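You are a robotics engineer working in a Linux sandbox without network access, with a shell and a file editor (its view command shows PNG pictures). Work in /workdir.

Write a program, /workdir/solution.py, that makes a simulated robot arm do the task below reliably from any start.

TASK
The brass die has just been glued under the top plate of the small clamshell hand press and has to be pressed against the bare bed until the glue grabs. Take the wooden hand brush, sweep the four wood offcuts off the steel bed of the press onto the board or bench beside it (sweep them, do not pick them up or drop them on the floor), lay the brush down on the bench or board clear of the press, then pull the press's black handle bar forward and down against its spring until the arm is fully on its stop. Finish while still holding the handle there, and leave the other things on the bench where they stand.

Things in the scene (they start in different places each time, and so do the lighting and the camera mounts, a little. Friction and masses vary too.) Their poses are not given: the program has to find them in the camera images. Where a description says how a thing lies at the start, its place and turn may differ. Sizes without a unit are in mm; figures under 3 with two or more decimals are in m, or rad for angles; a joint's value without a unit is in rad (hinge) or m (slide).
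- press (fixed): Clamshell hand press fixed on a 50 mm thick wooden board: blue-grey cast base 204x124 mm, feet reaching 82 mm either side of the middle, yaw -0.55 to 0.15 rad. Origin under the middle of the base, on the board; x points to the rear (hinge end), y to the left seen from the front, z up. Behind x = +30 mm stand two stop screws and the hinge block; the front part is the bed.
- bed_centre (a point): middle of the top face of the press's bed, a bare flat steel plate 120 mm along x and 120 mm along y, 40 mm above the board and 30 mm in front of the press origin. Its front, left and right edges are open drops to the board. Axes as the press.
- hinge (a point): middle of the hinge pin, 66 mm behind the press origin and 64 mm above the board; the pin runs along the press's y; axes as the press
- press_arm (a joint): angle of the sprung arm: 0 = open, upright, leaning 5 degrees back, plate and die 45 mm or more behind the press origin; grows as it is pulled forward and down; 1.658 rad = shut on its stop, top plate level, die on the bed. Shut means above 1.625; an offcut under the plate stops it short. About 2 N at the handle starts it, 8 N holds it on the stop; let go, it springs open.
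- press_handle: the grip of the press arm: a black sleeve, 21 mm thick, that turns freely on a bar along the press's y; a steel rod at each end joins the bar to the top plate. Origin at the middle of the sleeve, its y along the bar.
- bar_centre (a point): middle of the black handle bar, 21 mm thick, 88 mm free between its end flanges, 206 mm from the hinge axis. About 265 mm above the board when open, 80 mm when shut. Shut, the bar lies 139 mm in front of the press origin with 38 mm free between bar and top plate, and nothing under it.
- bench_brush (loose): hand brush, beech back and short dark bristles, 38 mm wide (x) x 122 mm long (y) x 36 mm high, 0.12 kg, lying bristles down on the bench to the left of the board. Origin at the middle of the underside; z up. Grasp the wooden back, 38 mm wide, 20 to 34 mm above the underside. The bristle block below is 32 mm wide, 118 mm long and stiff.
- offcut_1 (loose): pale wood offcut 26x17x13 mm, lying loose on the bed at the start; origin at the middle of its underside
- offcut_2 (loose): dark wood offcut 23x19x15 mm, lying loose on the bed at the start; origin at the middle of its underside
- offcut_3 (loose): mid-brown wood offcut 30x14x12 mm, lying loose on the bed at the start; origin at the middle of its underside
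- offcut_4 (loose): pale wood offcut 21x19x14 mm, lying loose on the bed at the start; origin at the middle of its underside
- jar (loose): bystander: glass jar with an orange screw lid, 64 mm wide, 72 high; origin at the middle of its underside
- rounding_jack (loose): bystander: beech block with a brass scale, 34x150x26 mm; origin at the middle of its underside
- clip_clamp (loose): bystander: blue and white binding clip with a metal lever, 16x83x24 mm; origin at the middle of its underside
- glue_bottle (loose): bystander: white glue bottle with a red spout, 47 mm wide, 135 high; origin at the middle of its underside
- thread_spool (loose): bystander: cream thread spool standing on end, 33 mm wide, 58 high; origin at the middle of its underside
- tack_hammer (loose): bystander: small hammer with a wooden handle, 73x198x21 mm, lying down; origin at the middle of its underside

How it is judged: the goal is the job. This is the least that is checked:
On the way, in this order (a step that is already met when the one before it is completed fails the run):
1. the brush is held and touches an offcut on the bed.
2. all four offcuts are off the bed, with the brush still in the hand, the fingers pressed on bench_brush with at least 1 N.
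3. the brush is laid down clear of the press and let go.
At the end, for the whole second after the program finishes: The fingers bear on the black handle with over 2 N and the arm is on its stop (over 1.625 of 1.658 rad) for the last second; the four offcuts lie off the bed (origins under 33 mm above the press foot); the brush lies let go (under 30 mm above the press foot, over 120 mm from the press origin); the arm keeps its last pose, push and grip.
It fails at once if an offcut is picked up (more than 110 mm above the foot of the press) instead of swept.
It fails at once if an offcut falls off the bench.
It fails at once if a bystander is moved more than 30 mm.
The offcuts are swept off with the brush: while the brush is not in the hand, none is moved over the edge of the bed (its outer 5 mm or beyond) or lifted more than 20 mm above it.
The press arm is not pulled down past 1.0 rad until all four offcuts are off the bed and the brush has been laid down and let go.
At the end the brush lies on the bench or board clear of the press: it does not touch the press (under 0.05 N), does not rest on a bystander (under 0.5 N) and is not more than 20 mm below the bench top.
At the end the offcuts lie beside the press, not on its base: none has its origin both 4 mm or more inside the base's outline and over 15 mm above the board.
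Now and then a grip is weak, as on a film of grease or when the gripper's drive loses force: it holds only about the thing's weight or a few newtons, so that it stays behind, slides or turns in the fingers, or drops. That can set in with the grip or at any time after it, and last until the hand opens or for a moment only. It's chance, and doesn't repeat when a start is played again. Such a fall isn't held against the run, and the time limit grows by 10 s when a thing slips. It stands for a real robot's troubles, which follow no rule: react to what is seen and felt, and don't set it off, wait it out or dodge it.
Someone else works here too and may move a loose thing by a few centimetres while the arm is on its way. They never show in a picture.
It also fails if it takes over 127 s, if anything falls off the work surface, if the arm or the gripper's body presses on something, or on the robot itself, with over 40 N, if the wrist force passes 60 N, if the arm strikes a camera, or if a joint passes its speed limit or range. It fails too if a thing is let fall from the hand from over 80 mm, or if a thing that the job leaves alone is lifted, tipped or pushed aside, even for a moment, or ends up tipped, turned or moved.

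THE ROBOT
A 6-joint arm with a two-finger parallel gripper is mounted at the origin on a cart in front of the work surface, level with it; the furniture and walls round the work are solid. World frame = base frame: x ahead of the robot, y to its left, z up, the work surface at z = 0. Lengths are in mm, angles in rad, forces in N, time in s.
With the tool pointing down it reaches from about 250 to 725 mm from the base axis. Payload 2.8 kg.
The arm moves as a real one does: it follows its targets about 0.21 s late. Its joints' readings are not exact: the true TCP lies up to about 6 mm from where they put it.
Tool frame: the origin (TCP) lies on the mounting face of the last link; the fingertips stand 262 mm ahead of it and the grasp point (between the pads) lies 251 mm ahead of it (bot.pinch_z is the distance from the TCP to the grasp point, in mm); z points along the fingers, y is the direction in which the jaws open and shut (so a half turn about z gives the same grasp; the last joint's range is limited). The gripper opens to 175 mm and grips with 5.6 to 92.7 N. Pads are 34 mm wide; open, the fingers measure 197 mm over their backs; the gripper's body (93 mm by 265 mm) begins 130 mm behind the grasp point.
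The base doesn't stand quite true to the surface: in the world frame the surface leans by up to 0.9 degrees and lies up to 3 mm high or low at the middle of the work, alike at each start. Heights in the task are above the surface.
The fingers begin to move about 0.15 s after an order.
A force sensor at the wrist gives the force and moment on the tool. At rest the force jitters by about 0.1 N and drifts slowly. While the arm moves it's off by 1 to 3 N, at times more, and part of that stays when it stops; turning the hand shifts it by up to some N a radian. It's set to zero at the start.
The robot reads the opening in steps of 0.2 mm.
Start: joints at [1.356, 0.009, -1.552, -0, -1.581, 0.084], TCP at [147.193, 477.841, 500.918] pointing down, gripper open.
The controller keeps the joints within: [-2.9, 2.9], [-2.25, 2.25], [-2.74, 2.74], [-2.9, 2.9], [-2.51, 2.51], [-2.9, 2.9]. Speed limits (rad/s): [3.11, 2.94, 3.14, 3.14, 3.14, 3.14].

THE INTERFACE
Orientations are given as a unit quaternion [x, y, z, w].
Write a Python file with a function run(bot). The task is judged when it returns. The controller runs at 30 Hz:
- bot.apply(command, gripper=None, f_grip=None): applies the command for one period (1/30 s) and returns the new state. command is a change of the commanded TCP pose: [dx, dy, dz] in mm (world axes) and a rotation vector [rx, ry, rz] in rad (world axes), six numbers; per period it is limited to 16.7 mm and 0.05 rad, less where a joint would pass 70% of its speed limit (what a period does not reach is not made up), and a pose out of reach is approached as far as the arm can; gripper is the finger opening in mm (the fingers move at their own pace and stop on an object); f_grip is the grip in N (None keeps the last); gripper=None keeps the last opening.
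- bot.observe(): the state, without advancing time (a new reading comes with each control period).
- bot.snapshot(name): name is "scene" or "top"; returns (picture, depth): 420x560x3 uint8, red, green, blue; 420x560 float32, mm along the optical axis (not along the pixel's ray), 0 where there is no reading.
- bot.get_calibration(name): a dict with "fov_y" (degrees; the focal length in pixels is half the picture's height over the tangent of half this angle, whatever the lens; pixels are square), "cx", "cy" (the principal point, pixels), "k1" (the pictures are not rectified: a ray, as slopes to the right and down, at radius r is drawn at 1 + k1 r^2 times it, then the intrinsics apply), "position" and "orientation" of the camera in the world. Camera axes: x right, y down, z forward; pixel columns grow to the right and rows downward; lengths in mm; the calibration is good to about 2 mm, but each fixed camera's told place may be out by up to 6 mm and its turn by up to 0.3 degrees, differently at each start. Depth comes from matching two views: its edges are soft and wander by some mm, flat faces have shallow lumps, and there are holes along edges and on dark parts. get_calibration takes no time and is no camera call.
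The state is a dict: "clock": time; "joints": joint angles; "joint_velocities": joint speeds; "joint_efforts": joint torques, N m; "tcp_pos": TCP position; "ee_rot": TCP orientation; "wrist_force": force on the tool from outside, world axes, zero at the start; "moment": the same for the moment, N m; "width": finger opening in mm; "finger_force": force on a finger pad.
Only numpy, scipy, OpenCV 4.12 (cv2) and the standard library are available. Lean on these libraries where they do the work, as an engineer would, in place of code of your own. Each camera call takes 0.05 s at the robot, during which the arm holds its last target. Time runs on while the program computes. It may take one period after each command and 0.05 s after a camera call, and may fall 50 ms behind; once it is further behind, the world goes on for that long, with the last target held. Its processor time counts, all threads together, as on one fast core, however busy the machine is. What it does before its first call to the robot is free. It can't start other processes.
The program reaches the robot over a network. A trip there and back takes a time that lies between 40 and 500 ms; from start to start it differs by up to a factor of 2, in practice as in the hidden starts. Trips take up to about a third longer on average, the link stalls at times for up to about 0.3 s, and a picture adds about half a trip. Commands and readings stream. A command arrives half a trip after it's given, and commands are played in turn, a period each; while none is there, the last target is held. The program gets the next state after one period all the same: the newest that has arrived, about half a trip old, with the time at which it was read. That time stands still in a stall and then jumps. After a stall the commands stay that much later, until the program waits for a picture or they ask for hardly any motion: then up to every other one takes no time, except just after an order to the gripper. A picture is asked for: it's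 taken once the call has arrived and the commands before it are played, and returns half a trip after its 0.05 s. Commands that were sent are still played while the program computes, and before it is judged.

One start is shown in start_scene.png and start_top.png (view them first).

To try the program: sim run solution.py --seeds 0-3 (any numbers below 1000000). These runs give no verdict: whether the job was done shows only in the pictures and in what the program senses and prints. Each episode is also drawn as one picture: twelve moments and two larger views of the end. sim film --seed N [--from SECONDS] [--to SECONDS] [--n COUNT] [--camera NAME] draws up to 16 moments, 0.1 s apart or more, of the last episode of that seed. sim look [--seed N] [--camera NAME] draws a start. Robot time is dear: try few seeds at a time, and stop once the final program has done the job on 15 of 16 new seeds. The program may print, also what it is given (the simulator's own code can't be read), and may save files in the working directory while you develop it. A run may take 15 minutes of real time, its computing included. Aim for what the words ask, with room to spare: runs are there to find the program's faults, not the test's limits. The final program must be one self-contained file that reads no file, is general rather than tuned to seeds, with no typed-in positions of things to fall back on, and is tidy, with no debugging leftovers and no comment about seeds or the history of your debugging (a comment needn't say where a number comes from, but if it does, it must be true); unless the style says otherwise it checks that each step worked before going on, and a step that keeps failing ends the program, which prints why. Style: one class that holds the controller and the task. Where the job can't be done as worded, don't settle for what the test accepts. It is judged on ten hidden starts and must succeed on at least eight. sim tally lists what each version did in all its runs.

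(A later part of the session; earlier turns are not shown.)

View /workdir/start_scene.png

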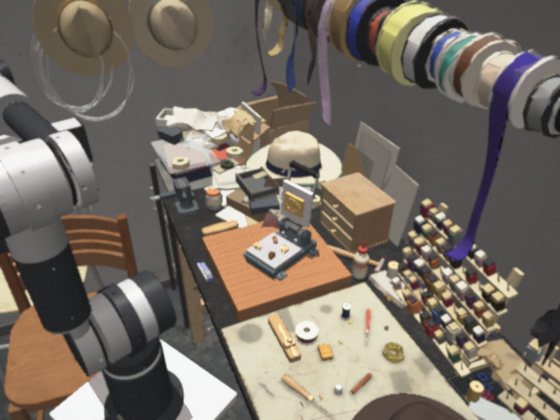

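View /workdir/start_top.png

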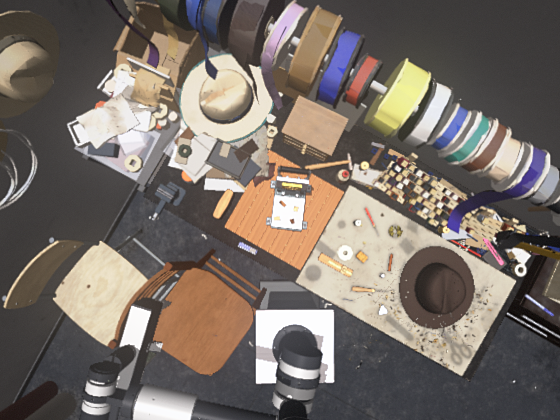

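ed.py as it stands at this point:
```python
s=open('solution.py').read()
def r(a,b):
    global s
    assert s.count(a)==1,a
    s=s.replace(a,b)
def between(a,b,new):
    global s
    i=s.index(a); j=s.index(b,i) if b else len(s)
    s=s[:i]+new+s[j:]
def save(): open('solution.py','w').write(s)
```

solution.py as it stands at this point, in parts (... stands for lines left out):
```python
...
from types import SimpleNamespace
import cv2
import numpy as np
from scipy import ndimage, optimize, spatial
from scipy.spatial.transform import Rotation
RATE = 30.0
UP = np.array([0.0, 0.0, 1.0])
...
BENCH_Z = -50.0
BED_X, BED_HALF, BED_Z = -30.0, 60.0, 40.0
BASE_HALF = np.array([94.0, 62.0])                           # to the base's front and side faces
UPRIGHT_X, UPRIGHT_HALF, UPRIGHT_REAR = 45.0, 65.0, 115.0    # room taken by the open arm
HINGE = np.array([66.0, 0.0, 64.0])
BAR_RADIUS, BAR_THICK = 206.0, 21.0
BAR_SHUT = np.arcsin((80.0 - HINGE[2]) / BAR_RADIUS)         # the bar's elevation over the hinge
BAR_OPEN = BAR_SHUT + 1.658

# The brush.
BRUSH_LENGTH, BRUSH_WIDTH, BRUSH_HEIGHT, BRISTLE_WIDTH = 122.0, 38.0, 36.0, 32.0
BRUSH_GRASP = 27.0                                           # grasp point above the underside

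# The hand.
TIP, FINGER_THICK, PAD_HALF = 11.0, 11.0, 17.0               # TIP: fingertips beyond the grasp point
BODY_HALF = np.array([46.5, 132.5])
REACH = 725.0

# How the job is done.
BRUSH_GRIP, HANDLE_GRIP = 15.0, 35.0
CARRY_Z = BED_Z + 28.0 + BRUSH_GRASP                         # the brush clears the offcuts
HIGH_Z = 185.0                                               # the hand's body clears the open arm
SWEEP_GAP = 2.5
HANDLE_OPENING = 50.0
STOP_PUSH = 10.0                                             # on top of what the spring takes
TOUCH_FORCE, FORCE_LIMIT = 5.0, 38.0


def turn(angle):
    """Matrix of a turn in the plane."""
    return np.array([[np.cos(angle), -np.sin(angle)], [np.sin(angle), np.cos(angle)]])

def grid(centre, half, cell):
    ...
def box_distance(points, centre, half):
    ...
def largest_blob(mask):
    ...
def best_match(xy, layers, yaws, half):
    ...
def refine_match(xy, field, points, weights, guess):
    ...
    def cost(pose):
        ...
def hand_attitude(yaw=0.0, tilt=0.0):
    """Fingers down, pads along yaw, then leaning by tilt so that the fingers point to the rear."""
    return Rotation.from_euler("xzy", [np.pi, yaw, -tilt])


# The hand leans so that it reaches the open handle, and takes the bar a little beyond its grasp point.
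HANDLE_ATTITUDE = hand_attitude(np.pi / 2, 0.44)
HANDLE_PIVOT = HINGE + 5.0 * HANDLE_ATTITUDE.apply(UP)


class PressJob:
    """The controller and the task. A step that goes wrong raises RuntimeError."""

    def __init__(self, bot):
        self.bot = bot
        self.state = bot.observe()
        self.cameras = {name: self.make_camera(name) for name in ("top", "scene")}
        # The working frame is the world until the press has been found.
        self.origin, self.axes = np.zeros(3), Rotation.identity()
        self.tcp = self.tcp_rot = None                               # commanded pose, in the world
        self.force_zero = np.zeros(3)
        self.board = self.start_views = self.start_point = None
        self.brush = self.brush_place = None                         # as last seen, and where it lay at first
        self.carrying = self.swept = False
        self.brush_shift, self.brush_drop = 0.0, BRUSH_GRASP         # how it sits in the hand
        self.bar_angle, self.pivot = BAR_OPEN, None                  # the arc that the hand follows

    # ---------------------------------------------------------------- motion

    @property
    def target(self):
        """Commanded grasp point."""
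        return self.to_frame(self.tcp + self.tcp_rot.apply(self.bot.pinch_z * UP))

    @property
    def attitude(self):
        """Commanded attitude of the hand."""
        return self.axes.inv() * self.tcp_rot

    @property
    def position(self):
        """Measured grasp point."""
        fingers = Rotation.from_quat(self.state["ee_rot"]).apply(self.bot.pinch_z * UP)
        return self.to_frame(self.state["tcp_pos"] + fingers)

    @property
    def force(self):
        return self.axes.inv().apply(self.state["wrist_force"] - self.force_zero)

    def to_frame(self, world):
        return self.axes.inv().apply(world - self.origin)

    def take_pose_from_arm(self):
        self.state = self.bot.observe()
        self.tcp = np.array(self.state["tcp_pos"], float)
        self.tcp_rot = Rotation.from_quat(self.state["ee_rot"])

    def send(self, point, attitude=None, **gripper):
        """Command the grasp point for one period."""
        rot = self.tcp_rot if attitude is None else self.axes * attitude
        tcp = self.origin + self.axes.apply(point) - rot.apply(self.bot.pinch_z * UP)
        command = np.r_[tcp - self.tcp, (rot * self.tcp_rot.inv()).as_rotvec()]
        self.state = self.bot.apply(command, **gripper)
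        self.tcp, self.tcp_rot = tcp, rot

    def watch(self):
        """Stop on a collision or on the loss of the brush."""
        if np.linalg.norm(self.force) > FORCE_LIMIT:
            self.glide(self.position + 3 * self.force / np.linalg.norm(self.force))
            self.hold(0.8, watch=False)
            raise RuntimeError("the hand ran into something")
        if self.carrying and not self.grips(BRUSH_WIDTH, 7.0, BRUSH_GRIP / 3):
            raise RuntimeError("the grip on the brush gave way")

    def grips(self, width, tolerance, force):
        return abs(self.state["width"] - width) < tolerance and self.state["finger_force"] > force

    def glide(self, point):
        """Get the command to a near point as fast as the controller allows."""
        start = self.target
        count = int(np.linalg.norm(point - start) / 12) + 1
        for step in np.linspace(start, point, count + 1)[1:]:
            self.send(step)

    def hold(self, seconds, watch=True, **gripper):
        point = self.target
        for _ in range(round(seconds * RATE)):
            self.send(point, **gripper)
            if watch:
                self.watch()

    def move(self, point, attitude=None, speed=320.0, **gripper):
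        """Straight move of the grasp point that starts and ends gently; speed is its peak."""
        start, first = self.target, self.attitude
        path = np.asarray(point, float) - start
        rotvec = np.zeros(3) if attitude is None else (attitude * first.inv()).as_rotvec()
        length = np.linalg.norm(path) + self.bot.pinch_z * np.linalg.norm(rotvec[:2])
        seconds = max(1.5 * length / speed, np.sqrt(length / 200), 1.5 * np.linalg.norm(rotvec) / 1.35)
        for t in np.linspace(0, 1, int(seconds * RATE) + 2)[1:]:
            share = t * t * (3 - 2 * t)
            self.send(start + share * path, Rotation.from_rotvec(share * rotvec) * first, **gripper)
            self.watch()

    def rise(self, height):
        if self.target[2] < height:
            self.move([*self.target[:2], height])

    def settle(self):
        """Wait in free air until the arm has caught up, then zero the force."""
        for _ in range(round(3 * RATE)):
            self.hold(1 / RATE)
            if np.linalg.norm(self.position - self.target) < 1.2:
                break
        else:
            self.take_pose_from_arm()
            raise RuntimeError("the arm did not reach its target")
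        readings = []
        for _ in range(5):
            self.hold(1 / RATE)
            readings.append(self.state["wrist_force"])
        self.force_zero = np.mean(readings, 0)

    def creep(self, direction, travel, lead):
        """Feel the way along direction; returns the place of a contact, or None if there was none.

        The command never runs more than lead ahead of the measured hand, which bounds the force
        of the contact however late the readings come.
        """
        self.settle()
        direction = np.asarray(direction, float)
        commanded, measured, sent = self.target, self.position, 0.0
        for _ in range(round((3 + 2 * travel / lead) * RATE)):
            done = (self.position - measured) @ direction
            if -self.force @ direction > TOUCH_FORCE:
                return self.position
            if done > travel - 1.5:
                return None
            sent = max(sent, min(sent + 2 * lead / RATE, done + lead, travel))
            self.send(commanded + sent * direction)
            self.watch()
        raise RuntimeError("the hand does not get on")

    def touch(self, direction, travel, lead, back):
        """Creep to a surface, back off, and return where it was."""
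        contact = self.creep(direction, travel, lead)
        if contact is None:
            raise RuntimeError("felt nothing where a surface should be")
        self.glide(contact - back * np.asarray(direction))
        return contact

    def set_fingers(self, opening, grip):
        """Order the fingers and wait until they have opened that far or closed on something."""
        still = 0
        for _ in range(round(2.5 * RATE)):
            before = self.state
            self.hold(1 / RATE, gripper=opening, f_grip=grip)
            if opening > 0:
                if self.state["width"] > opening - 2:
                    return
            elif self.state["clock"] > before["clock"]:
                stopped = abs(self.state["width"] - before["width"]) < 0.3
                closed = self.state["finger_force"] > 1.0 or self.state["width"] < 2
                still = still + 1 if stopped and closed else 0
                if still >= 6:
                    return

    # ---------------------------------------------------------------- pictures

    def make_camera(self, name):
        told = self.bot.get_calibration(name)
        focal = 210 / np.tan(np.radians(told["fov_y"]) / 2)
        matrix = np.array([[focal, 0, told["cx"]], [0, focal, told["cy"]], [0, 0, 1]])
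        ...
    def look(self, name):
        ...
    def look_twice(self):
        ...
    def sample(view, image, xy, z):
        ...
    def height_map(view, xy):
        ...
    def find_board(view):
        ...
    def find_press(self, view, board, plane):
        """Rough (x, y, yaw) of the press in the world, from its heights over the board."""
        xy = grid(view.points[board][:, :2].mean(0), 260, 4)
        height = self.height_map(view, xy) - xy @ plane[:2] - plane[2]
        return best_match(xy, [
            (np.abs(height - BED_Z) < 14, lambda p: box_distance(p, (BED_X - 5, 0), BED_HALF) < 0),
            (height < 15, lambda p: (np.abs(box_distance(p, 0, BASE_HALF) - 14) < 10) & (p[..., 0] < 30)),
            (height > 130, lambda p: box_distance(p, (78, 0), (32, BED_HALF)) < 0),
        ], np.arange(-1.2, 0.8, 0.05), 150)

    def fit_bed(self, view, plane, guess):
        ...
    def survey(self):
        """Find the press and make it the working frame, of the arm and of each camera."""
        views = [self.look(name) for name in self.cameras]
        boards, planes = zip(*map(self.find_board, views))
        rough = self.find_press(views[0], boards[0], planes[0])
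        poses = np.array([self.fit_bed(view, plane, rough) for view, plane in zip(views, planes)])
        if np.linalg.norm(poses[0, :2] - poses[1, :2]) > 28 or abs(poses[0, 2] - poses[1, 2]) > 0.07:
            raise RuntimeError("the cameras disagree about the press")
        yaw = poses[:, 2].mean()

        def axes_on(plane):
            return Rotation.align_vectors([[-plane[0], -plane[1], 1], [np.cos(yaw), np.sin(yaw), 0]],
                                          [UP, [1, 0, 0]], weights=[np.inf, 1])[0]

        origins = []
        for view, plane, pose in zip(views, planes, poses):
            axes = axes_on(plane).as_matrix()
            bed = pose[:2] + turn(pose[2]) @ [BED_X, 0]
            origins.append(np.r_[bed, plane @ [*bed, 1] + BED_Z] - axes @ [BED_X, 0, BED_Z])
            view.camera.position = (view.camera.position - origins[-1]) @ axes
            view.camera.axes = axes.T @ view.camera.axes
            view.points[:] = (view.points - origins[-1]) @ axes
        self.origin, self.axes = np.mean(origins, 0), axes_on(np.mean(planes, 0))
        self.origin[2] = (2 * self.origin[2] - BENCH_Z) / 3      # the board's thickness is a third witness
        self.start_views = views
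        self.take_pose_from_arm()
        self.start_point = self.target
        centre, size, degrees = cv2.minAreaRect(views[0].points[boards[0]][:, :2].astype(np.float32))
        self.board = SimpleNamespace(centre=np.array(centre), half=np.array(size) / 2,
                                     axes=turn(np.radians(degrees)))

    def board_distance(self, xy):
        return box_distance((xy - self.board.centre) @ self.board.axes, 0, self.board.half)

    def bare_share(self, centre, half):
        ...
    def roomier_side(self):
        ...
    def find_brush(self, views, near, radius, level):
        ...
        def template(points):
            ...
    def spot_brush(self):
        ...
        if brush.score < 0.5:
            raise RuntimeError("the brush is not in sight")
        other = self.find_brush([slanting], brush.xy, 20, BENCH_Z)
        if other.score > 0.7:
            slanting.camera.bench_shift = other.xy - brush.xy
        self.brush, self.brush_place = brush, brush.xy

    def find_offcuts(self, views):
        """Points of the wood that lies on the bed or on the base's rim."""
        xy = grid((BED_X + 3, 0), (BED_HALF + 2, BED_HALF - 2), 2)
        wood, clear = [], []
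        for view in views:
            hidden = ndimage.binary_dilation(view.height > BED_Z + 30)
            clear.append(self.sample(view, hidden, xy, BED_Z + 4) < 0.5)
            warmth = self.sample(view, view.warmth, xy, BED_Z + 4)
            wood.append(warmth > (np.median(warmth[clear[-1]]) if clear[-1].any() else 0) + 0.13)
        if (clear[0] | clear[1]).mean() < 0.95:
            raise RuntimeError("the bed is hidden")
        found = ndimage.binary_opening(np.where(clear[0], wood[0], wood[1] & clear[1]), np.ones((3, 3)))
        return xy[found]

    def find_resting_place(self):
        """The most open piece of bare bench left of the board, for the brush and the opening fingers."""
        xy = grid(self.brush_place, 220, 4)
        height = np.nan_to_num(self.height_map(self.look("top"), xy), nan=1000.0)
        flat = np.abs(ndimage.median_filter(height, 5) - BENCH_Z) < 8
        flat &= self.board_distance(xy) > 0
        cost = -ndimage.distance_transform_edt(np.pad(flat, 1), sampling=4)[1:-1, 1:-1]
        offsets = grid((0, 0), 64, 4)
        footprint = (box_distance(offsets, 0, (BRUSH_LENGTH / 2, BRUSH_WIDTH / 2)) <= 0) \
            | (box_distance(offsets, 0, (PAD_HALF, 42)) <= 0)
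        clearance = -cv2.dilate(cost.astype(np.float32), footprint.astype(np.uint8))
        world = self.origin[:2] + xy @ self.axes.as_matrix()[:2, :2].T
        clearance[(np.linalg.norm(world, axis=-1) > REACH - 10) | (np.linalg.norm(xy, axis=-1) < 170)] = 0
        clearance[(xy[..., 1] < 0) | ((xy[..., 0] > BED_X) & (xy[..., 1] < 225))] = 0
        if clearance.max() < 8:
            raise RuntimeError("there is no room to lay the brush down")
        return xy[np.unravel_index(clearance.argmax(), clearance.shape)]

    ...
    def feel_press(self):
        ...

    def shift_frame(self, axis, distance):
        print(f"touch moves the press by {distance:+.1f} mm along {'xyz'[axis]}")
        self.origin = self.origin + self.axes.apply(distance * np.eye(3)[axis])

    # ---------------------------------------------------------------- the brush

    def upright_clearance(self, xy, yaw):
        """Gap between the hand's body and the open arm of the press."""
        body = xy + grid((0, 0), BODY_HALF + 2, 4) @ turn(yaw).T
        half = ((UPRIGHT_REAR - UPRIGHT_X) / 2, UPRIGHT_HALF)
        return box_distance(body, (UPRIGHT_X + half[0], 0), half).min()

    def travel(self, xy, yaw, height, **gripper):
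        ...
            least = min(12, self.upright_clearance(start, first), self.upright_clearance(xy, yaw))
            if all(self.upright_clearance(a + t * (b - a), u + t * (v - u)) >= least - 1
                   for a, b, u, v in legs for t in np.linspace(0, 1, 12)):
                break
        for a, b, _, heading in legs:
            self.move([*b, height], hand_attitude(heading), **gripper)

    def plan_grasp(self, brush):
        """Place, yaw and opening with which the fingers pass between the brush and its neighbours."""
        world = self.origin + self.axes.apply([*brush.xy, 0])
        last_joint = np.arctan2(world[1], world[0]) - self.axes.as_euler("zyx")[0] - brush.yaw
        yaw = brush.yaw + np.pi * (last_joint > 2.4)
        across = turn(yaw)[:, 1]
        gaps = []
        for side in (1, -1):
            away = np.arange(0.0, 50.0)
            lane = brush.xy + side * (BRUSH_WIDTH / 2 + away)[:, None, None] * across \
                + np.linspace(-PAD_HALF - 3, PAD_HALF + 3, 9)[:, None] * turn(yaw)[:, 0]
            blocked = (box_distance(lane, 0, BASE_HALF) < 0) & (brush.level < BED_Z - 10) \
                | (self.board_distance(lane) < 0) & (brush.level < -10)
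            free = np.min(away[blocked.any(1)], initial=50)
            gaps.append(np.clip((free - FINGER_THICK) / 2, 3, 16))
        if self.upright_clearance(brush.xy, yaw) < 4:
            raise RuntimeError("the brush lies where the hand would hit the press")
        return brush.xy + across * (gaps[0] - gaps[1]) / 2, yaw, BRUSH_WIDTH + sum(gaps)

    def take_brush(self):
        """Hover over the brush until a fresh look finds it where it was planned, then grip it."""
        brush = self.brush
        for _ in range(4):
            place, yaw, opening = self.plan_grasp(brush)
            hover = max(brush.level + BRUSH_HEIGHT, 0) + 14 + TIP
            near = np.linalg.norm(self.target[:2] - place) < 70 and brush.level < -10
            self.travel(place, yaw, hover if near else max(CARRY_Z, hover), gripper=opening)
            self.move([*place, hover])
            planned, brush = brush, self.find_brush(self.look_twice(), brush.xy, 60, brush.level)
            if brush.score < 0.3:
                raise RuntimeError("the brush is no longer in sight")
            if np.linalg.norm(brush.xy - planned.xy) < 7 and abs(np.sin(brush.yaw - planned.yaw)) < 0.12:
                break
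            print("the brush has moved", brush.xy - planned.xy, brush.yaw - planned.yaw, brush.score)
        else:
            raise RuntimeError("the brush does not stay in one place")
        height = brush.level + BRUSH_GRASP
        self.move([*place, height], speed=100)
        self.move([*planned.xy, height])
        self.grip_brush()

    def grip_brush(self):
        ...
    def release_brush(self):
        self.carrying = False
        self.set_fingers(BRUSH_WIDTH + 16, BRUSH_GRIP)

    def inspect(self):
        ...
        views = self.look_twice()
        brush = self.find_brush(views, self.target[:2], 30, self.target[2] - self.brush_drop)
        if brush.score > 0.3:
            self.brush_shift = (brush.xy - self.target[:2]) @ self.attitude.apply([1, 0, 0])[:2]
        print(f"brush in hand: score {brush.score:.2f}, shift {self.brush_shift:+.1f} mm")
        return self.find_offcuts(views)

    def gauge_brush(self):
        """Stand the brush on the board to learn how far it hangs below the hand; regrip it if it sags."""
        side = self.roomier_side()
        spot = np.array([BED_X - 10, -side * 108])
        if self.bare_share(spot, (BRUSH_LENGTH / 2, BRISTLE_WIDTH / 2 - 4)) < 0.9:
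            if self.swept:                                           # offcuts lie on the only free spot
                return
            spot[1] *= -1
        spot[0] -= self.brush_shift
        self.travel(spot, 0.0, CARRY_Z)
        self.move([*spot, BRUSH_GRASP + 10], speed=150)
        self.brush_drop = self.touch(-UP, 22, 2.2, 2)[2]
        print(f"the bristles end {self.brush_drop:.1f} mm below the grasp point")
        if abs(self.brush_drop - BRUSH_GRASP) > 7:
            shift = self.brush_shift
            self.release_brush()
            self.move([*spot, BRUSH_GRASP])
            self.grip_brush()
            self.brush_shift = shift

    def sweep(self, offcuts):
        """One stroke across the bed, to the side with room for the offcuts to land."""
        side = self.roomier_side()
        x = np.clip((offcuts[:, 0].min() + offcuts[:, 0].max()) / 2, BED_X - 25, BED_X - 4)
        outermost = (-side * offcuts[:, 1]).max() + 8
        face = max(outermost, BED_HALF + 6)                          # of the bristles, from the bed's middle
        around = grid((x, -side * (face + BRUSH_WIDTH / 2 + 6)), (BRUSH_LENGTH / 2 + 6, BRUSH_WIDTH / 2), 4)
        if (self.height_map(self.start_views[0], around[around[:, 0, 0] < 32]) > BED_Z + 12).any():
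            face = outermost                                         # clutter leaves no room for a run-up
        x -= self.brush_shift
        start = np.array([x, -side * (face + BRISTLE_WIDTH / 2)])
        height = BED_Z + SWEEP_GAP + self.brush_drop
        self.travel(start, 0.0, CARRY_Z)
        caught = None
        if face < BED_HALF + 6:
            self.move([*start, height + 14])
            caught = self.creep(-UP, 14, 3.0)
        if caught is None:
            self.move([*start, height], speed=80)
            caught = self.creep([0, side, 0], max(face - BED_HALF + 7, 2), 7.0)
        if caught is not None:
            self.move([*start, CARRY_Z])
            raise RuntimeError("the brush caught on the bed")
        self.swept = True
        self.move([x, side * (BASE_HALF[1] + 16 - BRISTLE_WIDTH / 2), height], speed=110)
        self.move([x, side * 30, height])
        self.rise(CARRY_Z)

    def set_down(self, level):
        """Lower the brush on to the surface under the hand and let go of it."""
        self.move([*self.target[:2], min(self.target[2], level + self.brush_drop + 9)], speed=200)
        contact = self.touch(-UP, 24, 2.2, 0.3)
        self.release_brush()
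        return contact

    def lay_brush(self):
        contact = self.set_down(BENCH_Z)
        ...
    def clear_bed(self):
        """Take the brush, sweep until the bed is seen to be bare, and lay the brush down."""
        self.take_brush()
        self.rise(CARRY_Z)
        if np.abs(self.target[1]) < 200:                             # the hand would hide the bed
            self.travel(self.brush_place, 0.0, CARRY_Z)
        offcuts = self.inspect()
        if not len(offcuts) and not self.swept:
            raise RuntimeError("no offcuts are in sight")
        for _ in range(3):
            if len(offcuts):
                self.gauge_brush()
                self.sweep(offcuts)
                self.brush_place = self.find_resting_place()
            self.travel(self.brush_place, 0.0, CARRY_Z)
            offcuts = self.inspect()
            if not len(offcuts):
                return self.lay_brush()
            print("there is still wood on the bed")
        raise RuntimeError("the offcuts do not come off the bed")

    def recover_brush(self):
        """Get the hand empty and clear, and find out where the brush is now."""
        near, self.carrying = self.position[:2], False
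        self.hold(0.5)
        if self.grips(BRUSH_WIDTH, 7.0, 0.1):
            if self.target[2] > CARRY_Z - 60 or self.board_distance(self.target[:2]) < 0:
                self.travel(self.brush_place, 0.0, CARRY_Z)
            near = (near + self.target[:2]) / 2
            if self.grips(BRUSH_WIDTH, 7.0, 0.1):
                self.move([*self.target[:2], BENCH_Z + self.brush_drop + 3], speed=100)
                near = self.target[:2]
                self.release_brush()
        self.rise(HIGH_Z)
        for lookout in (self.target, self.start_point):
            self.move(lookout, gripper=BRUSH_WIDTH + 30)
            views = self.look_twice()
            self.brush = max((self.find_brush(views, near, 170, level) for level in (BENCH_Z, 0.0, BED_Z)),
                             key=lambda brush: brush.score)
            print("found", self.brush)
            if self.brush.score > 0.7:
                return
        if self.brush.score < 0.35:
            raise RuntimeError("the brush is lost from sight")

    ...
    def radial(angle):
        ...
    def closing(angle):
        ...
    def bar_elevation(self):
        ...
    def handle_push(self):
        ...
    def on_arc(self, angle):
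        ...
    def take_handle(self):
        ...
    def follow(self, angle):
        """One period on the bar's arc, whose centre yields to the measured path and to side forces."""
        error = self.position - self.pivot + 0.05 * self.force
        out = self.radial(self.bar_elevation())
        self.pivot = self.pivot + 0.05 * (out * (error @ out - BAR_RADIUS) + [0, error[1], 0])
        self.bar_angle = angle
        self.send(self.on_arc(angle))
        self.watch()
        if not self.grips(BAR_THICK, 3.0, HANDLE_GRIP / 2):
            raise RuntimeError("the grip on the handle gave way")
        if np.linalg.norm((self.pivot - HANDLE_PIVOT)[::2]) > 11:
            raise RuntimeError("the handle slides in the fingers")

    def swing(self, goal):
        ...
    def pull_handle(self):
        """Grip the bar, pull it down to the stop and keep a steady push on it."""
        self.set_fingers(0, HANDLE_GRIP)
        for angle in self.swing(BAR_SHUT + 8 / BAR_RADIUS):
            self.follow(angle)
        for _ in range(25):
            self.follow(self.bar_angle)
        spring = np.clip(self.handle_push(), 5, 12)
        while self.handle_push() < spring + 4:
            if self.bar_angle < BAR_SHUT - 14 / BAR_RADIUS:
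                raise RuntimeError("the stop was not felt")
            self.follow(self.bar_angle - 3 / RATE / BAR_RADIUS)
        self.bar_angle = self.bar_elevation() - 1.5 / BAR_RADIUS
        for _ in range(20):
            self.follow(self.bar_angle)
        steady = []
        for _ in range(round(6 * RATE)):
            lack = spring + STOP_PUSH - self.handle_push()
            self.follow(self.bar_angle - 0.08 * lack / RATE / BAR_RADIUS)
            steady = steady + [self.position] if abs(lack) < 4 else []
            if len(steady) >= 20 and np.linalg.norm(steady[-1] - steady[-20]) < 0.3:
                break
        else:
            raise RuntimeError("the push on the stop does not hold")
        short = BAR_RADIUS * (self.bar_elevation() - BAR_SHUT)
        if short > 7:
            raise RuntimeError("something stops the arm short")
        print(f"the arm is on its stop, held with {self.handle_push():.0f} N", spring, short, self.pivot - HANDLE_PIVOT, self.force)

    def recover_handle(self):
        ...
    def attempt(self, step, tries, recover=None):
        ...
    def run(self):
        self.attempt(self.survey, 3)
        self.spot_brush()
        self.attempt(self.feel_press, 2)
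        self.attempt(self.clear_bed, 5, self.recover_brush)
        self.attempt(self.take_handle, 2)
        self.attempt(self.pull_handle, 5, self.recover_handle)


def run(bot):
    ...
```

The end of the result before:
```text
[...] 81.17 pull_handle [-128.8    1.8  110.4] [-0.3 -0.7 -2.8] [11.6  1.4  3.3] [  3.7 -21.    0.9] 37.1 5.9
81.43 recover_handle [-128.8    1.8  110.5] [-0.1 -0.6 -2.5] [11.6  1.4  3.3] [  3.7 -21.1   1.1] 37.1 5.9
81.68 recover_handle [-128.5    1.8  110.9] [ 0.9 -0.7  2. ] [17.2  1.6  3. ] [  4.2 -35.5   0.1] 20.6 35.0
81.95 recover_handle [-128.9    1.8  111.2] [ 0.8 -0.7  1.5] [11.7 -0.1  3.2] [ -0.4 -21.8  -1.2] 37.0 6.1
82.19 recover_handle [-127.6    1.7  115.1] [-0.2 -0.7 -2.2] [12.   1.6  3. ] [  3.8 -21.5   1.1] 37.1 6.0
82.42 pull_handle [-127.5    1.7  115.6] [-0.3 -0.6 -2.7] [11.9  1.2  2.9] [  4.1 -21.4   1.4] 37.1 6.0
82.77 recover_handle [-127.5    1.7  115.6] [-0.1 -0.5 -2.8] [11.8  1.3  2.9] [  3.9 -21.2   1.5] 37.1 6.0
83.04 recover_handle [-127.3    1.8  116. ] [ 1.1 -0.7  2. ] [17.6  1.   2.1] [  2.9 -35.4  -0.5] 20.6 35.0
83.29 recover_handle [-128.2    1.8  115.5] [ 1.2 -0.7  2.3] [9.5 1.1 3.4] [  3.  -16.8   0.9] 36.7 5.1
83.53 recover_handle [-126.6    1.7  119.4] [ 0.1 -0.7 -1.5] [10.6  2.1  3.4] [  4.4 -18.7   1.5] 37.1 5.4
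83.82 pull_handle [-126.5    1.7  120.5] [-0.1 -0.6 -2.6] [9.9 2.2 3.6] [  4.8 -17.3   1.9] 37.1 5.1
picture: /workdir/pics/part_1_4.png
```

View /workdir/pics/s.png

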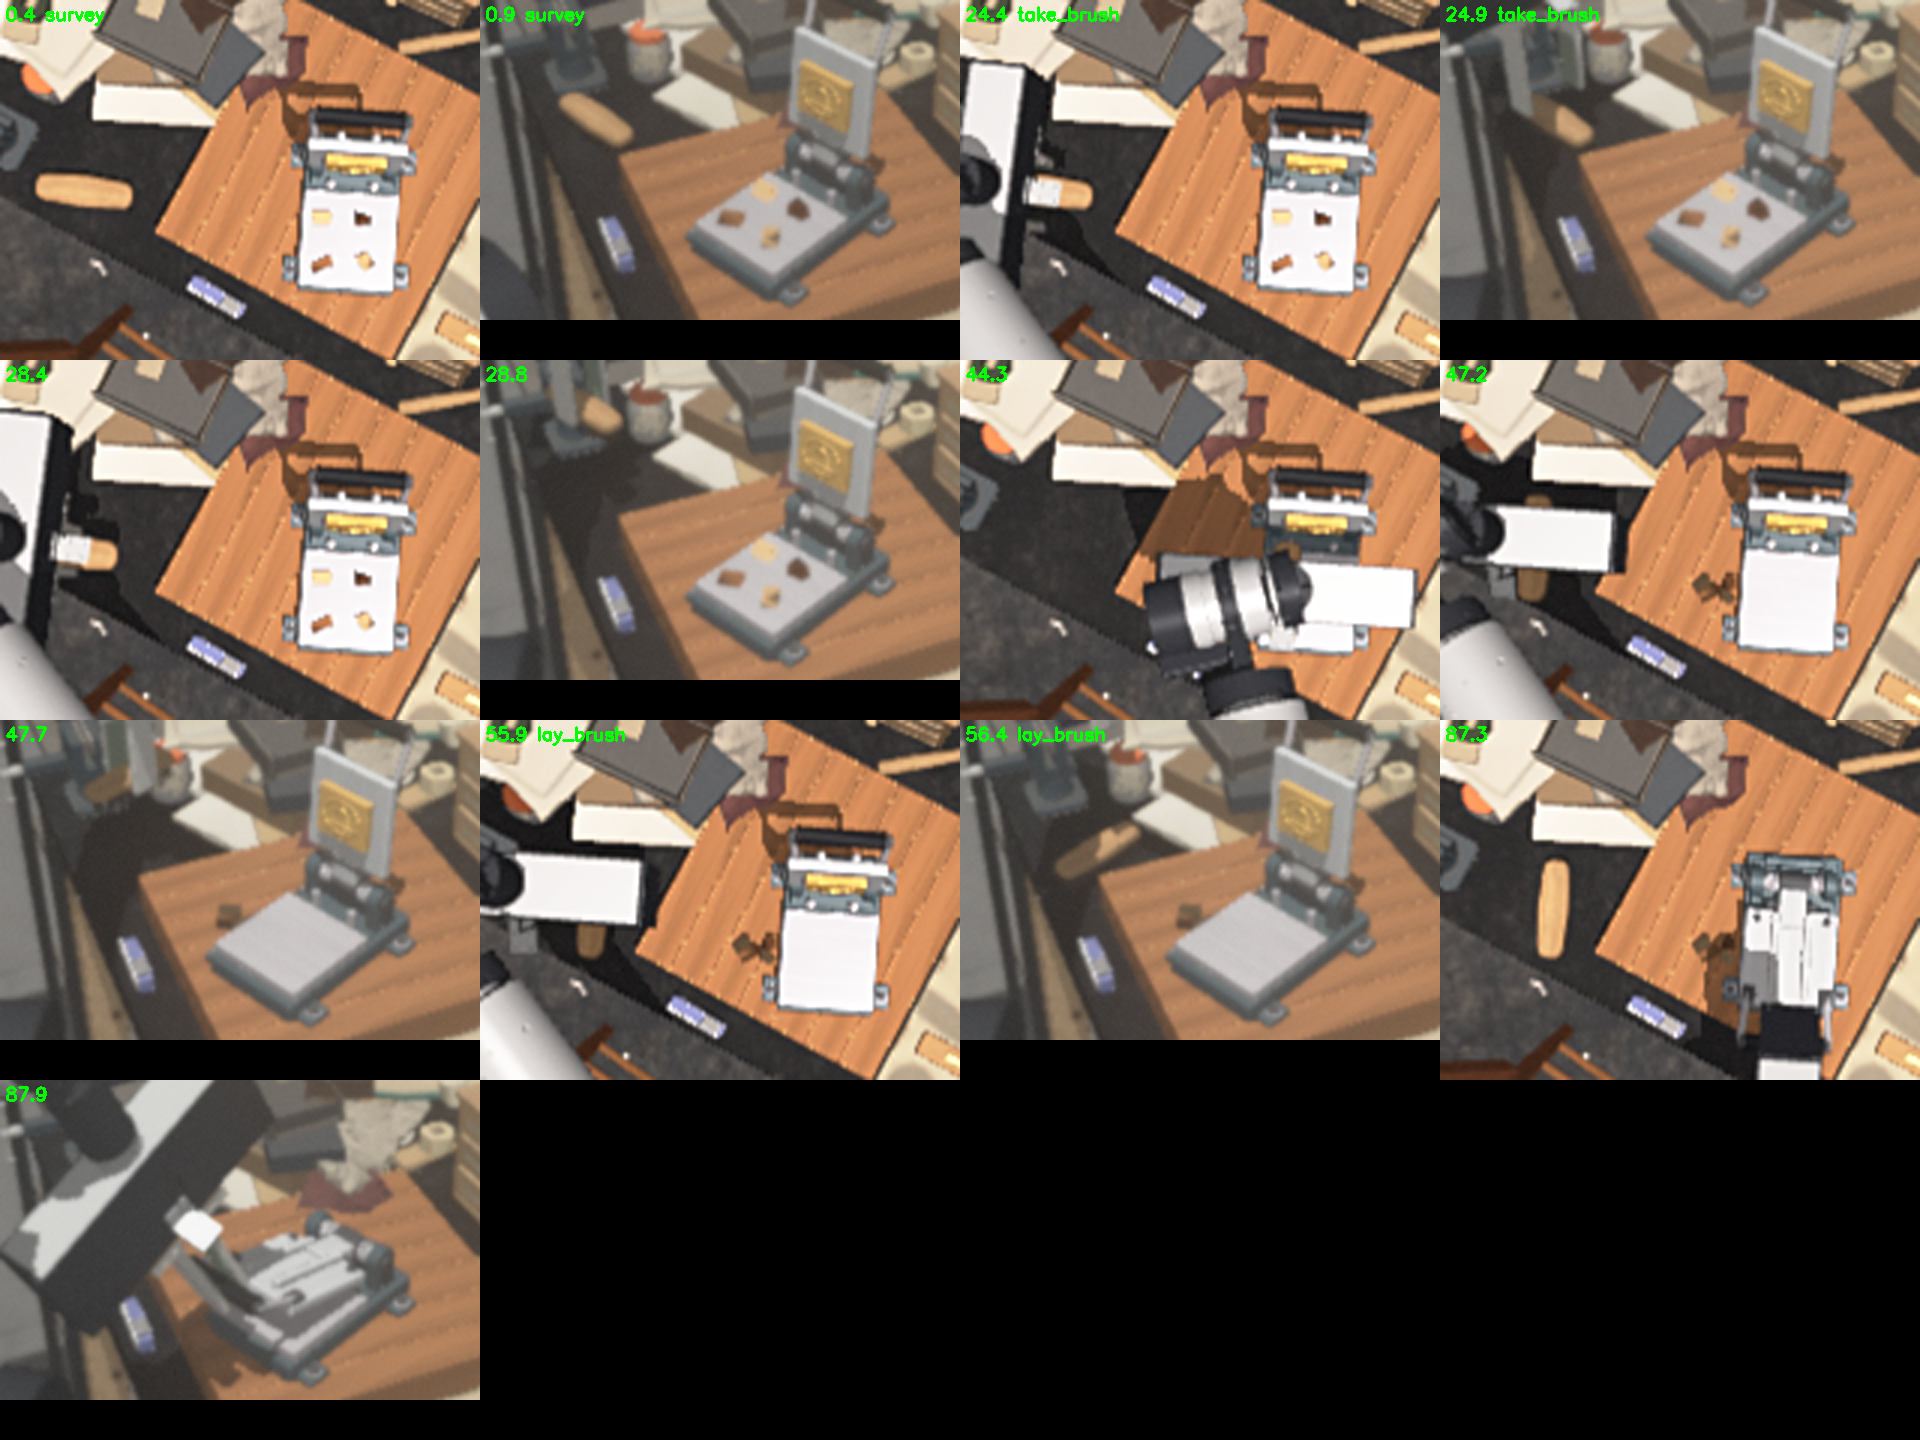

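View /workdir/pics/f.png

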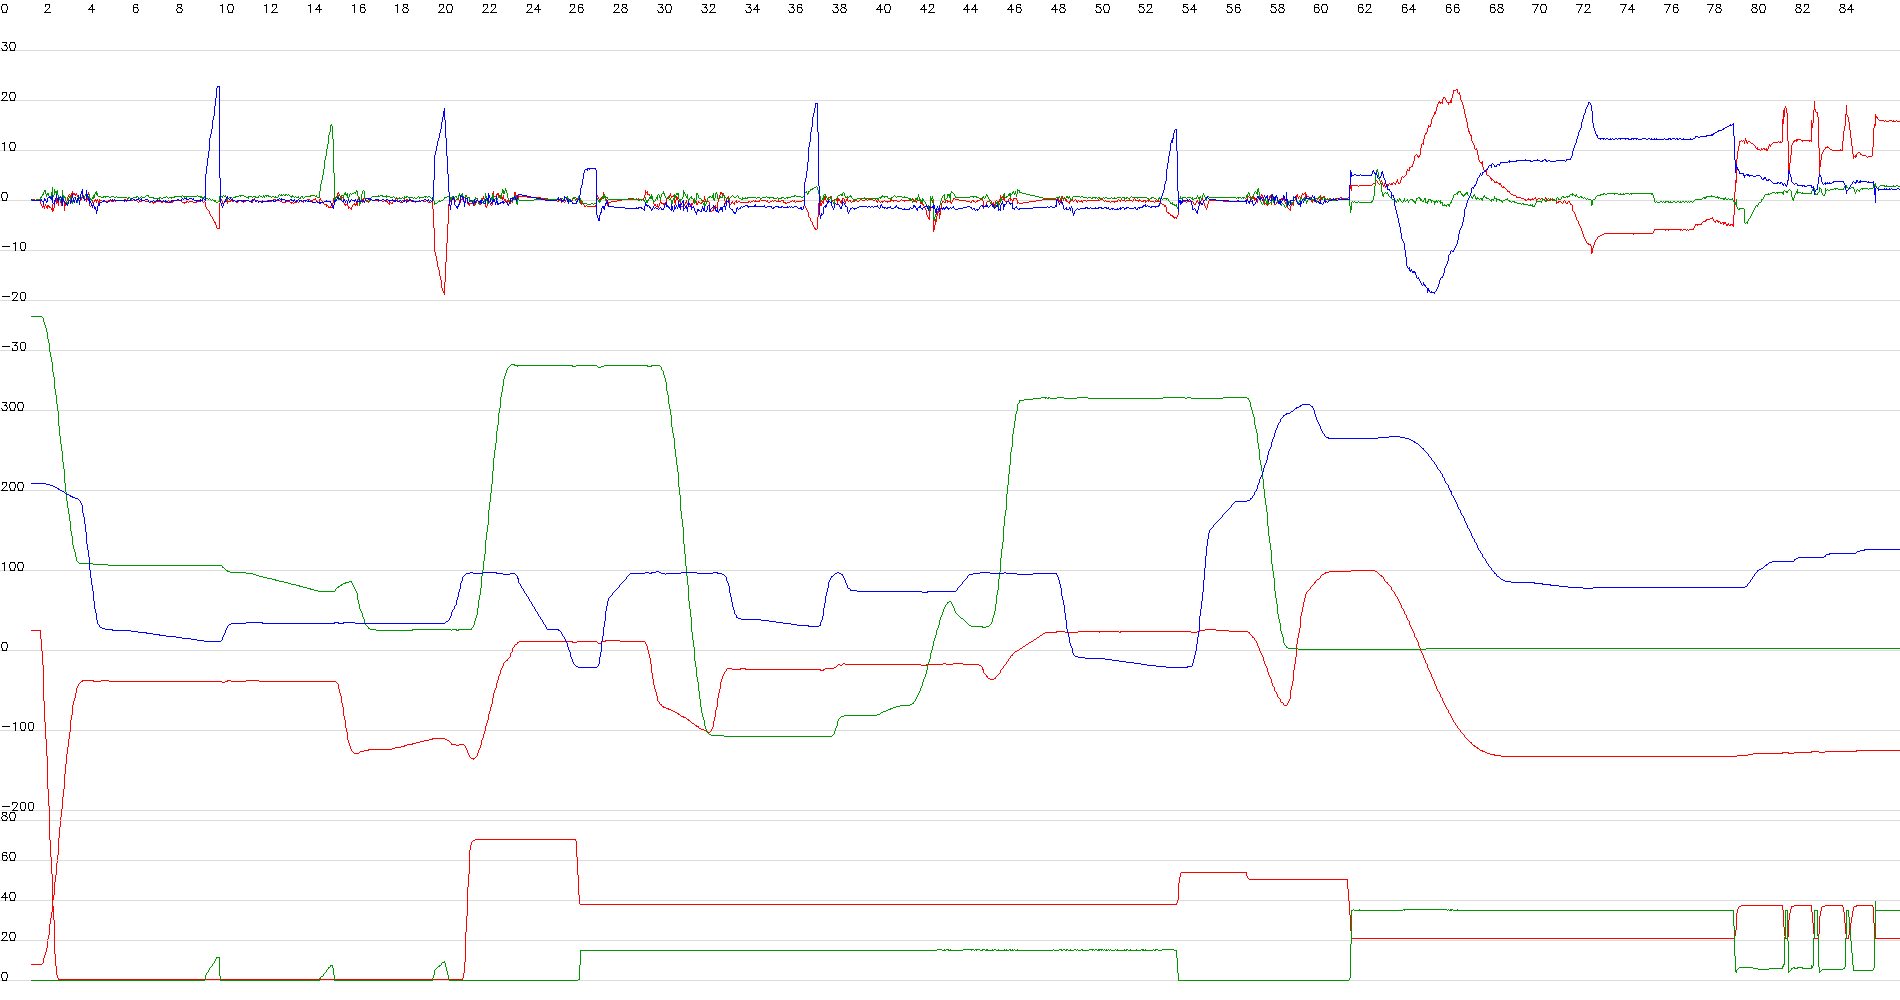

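```bash
cd /workdir; python3 - <<'E'
from ed import *
r("STOP_PUSH = 10.0                                             # on top of what the spring takes\n",
  "STOP_PUSH = (6.0, 24.0)                                      # least and most, beyond what the spring takes\n")
r("5.0, 38.0","5.0, 45.0")
r("BRUSH_GRASP = 27.0 ","BRUSH_GRASP = 26.0 ")
r("self.board = self.start_views =","self.board = self.clutter = self.start_views =")
between("    def set_fingers(","    # ---------------------------------------------------------------- pictures",'''    def open_fingers(self, opening):
        for _ in range(round(2 * RATE)):
            self.hold(1 / RATE, gripper=opening)
            if self.state["width"] > opening - 2:
                return
        raise RuntimeError("the fingers do not open")

    def close_fingers(self, width, grip):
        """Close on a thing of the given width; returns whether it is firmly held."""
        firm = 0
        for _ in range(round(2 * RATE)):
            self.hold(1 / RATE, gripper=0, f_grip=grip)
            firm = firm + 1 if self.grips(width, 4.0, grip / 2) else 0
            if firm >= 6 or self.state["width"] < width / 2:
                break
        return firm >= 6

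''')
r("self.grips(BRUSH_WIDTH, 7.0, BRUSH_GRIP / 3)","self.grips(BRUSH_WIDTH, 7.0, BRUSH_GRIP / 2)")
r("""                                     axes=turn(np.radians(degrees)))
""","""                                     axes=turn(np.radians(degrees)))
        points = views[0].points.reshape(-1, 3)
        gap = box_distance(points[:, :2], (15, 0), BASE_HALF + [15, 0])
        self.clutter = points[(points[:, 2] > BED_Z - 5) & (points[:, 2] < 200) & (gap > 16) & (gap < 420), :2]
""")
between("    def upright_clearance(","    def plan_grasp",'''    def upright_gap(self, xy, yaw):
        """Gap between the hand's body and the open arm of the press."""
        body = xy + grid((0, 0), BODY_HALF + 2, 4) @ turn(yaw).T
        half = ((UPRIGHT_REAR - UPRIGHT_X) / 2, UPRIGHT_HALF)
        return box_distance(body, (UPRIGHT_X + half[0], 0), half).min()

    def clutter_gap(self, xy, yaw):
        """Gap between the fingers, with the brush in them, and what stands as high as the bed."""
        local = (self.clutter[np.abs(self.clutter - xy).max(1) < 110] - xy) @ turn(yaw)
        brush = box_distance(local, (self.brush_shift, 0), (BRUSH_LENGTH / 2, BRUSH_WIDTH / 2))
        fingers = box_distance(local, 0, (PAD_HALF, BRUSH_WIDTH / 2 + FINGER_THICK))
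        return np.minimum(brush, fingers).min(initial=100)

    def travel(self, xy, yaw, height, **gripper):
        """Go to a place at a height, swerving to the front if the press or the clutter is in the way."""
        def gap(place, heading):
            return min(self.upright_gap(place, heading), self.clutter_gap(place, heading))

        self.rise(height)
        start, along = self.target[:2], self.attitude.apply([1, 0, 0])
        first = np.arctan2(along[1], along[0])
        least = min(15, gap(start, first) - 2, gap(xy, yaw) - 2)
        for ahead in range(0, 160, 20):
            corners = [start, start - [ahead, 0], xy - np.array([ahead, 0]), xy]
            legs = list(zip(corners, corners[1:], (first, first, yaw), (first, yaw, yaw)))
            if all(gap(a + t * (b - a), u + t * (v - u)) >= least
                   for a, b, u, v in legs for t in np.linspace(0, 1, 3 if u == v and a[1] == b[1] else 14)):
                break
        else:
            raise RuntimeError("there is no clear way for the hand")
        for _, corner, _, heading in legs:
            self.move([*corner, height], hand_attitude(heading), **gripper)

''')
r("self.upright_clearance(brush.xy, yaw) < 4","self.upright_gap(brush.xy, yaw) < 4")
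between("    def take_brush(","    def gauge_brush(",'''    def hover_over_brush(self):
        """Hover over the brush until a fresh look finds it where it was expected; returns the plan."""
        for _ in range(4):
            brush = self.brush
            place, yaw, opening = self.plan_grasp(brush)
            hover = max(brush.level + BRUSH_HEIGHT, 0) + 14 + TIP
            near = np.linalg.norm(self.target[:2] - place) < 70 and brush.level < -10
            self.travel(place, yaw, hover if near else max(CARRY_Z, hover), gripper=opening)
            self.move([*place, hover])
            seen = self.find_brush(self.look_twice(), brush.xy, 60, brush.level)
            if seen.score < 0.3:
                raise RuntimeError("the brush is no longer in sight")
            along, across = np.abs((seen.xy - brush.xy) @ turn(brush.yaw))
            print("hover", along, across, seen.yaw - brush.yaw, seen.score)
            if along < 15 and across < 7 and abs(np.sin(seen.yaw - brush.yaw)) < 0.15:
                return place, opening
            print("the brush has moved")
            self.brush = seen
        raise RuntimeError("the brush does not stay in one place")

    def take_brush(self):
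        """Grip the brush and lift it a little; a grip that gives way on the spot is taken again."""
        self.brush_shift = 0.0
        place, opening = self.hover_over_brush()
        grasp = np.r_[self.brush.xy, self.brush.level + BRUSH_GRASP]
        self.move([*place, grasp[2]], speed=100)
        for _ in range(3):
            self.move(grasp)
            if self.close_fingers(BRUSH_WIDTH, BRUSH_GRIP):
                self.move(grasp + 6 * UP)
                self.hold(0.5)
                if self.grips(BRUSH_WIDTH, 4.0, BRUSH_GRIP / 2):
                    self.carrying, self.brush_drop = True, BRUSH_GRASP
                    return
            if not self.grips(BRUSH_WIDTH, 7.0, 0.1):
                break
            print("the grip on the brush is weak")
            self.move([*place, grasp[2] + 1])
            self.open_fingers(opening)
        raise RuntimeError("the fingers do not hold the brush")

    def release_brush(self):
        self.carrying = False
        self.open_fingers(BRUSH_WIDTH + 16)

    def measure_shift(self):
        """See how far along its length the brush sits from the middle of the hand."""
        brush = self.find_brush(self.look_twice(), self.target[:2], 30, self.target[2] - self.brush_drop)
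        print(f"brush in hand: score {brush.score:.2f}, shift {brush.xy - self.target[:2]} mm {brush.yaw:.2f}")
        if brush.score > 0.4 and abs(brush.yaw) < 0.25:
            self.brush_shift = brush.xy[0] - self.target[0]

''')
r("""        if self.bare_share(spot, (BRUSH_LENGTH / 2, BRISTLE_WIDTH / 2 - 4)) < 0.9:
            if self.swept:                                           # offcuts lie on the only free spot
                return
            spot[1] *= -1
        spot[0] -= self.brush_shift
        self.travel(spot, 0.0, CARRY_Z)
        self.move([*spot, BRUSH_GRASP + 10], speed=150)
""","""        if self.bare_share(spot, (BRUSH_LENGTH / 2, 12)) < 0.9 or self.clutter_gap(spot, 0.0) < 15:
            spot[1] *= -1
        self.travel(spot, 0.0, CARRY_Z)
        self.measure_shift()
        if spot[1] * self.landing_side > 0:                          # offcuts may lie under the brush
            return
        self.move([*spot, BRUSH_GRASP + 11], speed=150)
""")
r("""            shift = self.brush_shift
            self.release_brush()
            self.move([*spot, BRUSH_GRASP])
            self.grip_brush()
            self.brush_shift = shift
""","""            self.release_brush()
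            self.move([*spot, BRUSH_GRASP])
            self.carrying, self.brush_drop = self.close_fingers(BRUSH_WIDTH, BRUSH_GRIP), BRUSH_GRASP
            if not self.carrying:
                raise RuntimeError("the fingers do not hold the brush")
""")
r("""        self.carrying = self.swept = False
""","""        self.carrying = False
        self.landing_side = 0                                        # of the offcuts, once any are swept
""")
between("    def sweep(","        height = BED_Z + SWEEP_GAP",'''    def plan_stroke(self, offcuts):
        """Where a stroke across the bed runs: its x, the side it goes to, and the bristles' face at
        its start and end as distances from the bed's middle."""
        middle = (offcuts[:, 0].min() + offcuts[:, 0].max()) / 2
        x = np.clip(middle, BED_X - 25, BED_X - 7) - self.brush_shift
        roomier = self.landing_side or self.roomier_side()
        for side in (roomier, -roomier):
            outermost = (-side * offcuts[:, 1]).max() + 8
            starts = [face for face in (max(outermost, RUN_UP), outermost)
                      if self.clutter_gap((x, -side * (face + BRISTLE_WIDTH / 2)), 0.0) > 7]
            ends = [face for face in BED_HALF + np.arange(18, 0, -4)
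                    if self.clutter_gap((x, side * (face - BRISTLE_WIDTH / 2)), 0.0) > 7]
            if starts and ends:
                return x, side, starts[0], ends[0]
        raise RuntimeError("there is no room for a stroke")

    def sweep(self, offcuts):
        """One stroke across the bed; the brush feels its way on to it, in case it has sagged."""
        x, side, face, end = self.plan_stroke(offcuts)
        print("stroke", x, side, face, end)
        start = np.array([x, -side * (face + BRISTLE_WIDTH / 2)])
''')
r("if face < BED_HALF + 6:","if face < RUN_UP:")
r("SWEEP_GAP = 2.5\n","SWEEP_GAP = 2.5                                              # between bristles and bed\nRUN_UP = BED_HALF + 6.0                                      # a stroke from here starts beside the bed\n")
r("""        self.swept = True
        self.move([x, side * (BASE_HALF[1] + 16 - BRISTLE_WIDTH / 2), height], speed=110)""","""        self.landing_side = side
        self.move([x, side * (end - BRISTLE_WIDTH / 2), height], speed=110)""")
between("        self.take_brush()\n        self.rise","    def recover_brush",'''        self.take_brush()
        for strokes in range(4):
            self.travel(self.brush_place, 0.0, CARRY_Z)
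            offcuts = self.find_offcuts(self.look_twice())
            if not len(offcuts):
                if not self.landing_side:
                    raise RuntimeError("no offcuts are in sight")
                return self.lay_brush()
            if strokes < 3:
                self.gauge_brush()
                self.sweep(offcuts)
                self.brush_place = self.find_resting_place(self.look("top"))
        raise RuntimeError("the offcuts do not come off the bed")

''')
r("def find_resting_place(self):","def find_resting_place(self, view):")
r('self.height_map(self.look("top"), xy)','self.height_map(view, xy)')
r("""    def find_offcuts(""","""    def track_brush(self):
        \"\"\"Look again for the brush while the arm is out of the way: it may have been moved.\"\"\"
        seen = self.find_brush([self.look("top")], self.brush.xy, 70, BENCH_Z)
        if seen.score > 0.85:
            self.brush, self.brush_place = seen, seen.xy

    def find_offcuts(""")
r("""        self.attempt(self.clear_bed""","""        self.track_brush()
        self.attempt(self.clear_bed""")
r("self.position - self.pivot + 0.05 * self.force","self.position - self.pivot + 0.07 * self.force")
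r("self.pivot + 0.05 * (out","self.pivot + 0.08 * (out")
between("        self.set_fingers(0, HANDLE_GRIP)","        short = BAR",'''        if not self.close_fingers(BAR_THICK, HANDLE_GRIP):
            raise RuntimeError("the fingers do not hold the handle")
        for angle in self.swing(BAR_SHUT + 6 / BAR_RADIUS):
            self.follow(angle)
        for _ in range(15):
            self.follow(self.bar_angle)
        spring = np.clip(self.handle_push(), 6, 11)
        steady = []
        for _ in range(round(14 * RATE)):
            extra = self.handle_push() - spring
            speed = np.select([extra < 2.5, extra < STOP_PUSH[0] + 2, extra > STOP_PUSH[1] - 2], [2.2, 0.8, -0.8])
            self.follow(self.bar_angle - speed / RATE / BAR_RADIUS)
            if self.bar_elevation() < BAR_SHUT - 12 / BAR_RADIUS:
                raise RuntimeError("the stop was not felt")
            steady = steady + [self.position] if STOP_PUSH[0] < extra < STOP_PUSH[1] else []
            if len(steady) >= 30 and np.linalg.norm(steady[-1] - steady[-20]) < 0.3:
                break
        else:
            raise RuntimeError("the push on the stop does not hold")
''')
save()
E
grep -n "set_fingers\|grip_brush\|swept\|inspect" solution.py; cat solution.py harness.txt > dev.py; sim run dev.py --seeds 4,14,8
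```

```text
120:        self.landing_side = 0                                        # of the offcuts, once any are swept
seed 4: ran (114.07 s, 2.18 s of it while the program computed)
  peaks (forces smoothed over 0.04 s; joint_speed as a share of its limit): {'wrist_N': 18.62, 'joint_speed': 0.42}
  printed:
      9.2 touch moves the press by -0.5 mm along z
     13.0 touch moves the press by +1.3 mm along y
     18.6 touch moves the press by +4.7 mm along x
     23.0 hover 2.273264343103878 1.2842240286426065 0.014890821168552337 0.9141965678627145
     31.1 brush in hand: score 0.69, shift [ 2.58 -2.89] mm 0.04
     35.5 the bristles end 29.5 mm below the grasp point
     35.5 stroke -39.5816464355003 1 66.0 74.0
     42.5 clear_bed: there is no room to lay the brush down
     50.4 found namespace(xy=array([-205.27,  228.2 ]), yaw=np.float64(0.02739890404119638), level=-50.0, score=np.float64(0.9921996879875196))
     52.9 hover 1.3119797028157072 2.7184532135834005 0.01933909004077128 0.928125
     55.9 clear_bed: the grip on the brush gave way
     58.8 found namespace(xy=array([-205.31,  229.05]), yaw=np.float64(-0.0009747613696564628), level=-50.0, score=np.float64(0.9787234042553192))
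     61.2 hover 0.060736839180200765 3.778757997127532 0.0829670149389492 0.9251170046801872
     74.0 clear_bed: felt nothing where a surface should be
     78.3 found namespace(xy=array([-209.23,  228.96]), yaw=np.float64(-0.005319896292512283), level=-50.0, score=np.float64(0.9830769230769231))
     80.7 hover 0.748422639730234 1.7810440849196885 0.05875383973839887 0.9097978227060654
     93.0 laid at +1.4, seen 0.99 [1.17 0.3 ]
    110.1 the arm is on its stop, held with 17 N 7.467102692483543 1.0599220654166448 [ 2.81  1.66 -2.05] [-4.9  -1.76 17.85]
    ['survey 0', 'feel_press 1', 'take_brush 19', 'gauge_brush 28', 'sweep 35', 'recover_brush 42', 'take_brush 50', 'recover_brush 56', 'take_brush 59', 'lay_brush 66', 'recover_brush 74', 'take_brush 78', 'lay_brush 85', 'take_handle 93', 'pull_handle 97']
    111.5 END [-4.9  -1.76 17.85] 20.592 34.99504208564758
    data/run_35194.pkl
seed 14: ran (100.53 s, 1.48 s of it while the program computed)
  peaks (forces smoothed over 0.04 s; joint_speed as a share of its limit): {'wrist_N': 26.37, 'joint_speed': 0.46}
  printed:
      9.5 touch moves the press by -3.2 mm along z
     15.0 touch moves the press by -9.1 mm along y
     20.0 touch moves the press by -0.8 mm along x
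     25.7 hover 8.559030352387664 0.4630627269506585 -0.033042367203242495 0.9344773790951638
     34.9 brush in hand: score 0.59, shift [-8.49 -6.47] mm 0.05
     37.6 the bristles end 36.4 mm below the grasp point
     39.5 stroke -28.509413908525325 1 66.0 78.0
     40.3 clear_bed: the grip on the brush gave way
     43.3 found namespace(xy=array([-44.82, 106.14]), yaw=np.float64(0.039137052892372015), level=0.0, score=np.float64(0.9937694704049845))
     46.3 hover 1.6346772692891818 0.020089394803000888 -0.028807644959136125 0.7681159420289855
     54.4 brush in hand: score 0.70, shift [ 0.86 -0.6 ] mm -0.05
     59.8 the bristles end 26.1 mm below the grasp point
     59.8 stroke -37.85786869385408 1 66.0 78.0
     80.5 laid at -2.0, seen 0.99 [-6.77  1.  ]
     96.3 the arm is on its stop, held with 18 N 7.764093107384785 5.399295482815968 [ 2.55  0.82 -2.6 ] [-9.02 -1.35 18.36]
    ['survey 0', 'feel_press 1', 'take_brush 21', 'gauge_brush 32', 'sweep 39', 'recover_brush 40', 'take_brush 43', 'gauge_brush 52', 'sweep 60', 'lay_brush 71', 'take_handle 81', 'pull_handle 85']
     97.9 END [-9.02 -1.35 18.36] 20.592 34.99991297721863
    data/run_35740.pkl
seed 8: ran (87.03 s, 0.94 s of it while the program computed)
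  peaks (forces smoothed over 0.04 s; joint_speed as a share of its limit): {'wrist_N': 25.43, 'joint_speed': 0.48}; upsets: ['bench_brush was moved 16 mm at 23.9 s']
  printed:
     12.1 touch moves the press by -3.8 mm along z
     16.3 touch moves the press by -1.0 mm along y
     20.8 touch moves the press by -4.9 mm along x
     26.4 hover 1.2177199916466321 10.960877125360545 -0.007627589176832039 0.7320872274143303
     26.4 the brush has moved
     28.7 hover 0.06073103003372622 1.3253139601021773 0.02873816453390443 0.8341158059467918
     38.0 brush in hand: score 0.60, shift [-0.12 -3.94] mm -0.04
     44.1 the bristles end 28.0 mm below the grasp point
     44.1 stroke -44.87709109084203 -1 66.0 78.0
     65.3 laid at -0.3, seen 1.00 [-2.24 -0.29]
     82.4 the arm is on its stop, held with 20 N 7.9957130538374175 4.009286159844712 [ 2.45  0.91 -2.55] [-9.87 -1.38 20.82]
    ['survey 0', 'feel_press 2', 'take_brush 22', 'gauge_brush 34', 'sweep 44', 'lay_brush 55', 'take_handle 65', 'pull_handle 70']
     83.9 END [-9.87 -1.38 20.82] 20.592 34.99928534030914
    data/run_37814.pkl
seed 4 drawn, picture: /workdir/pics/film_15_4.png
seed 8 drawn, picture: /workdir/pics/film_15_8.png
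seed 14 drawn, picture: /workdir/pics/film_15_14.png
3 run
```

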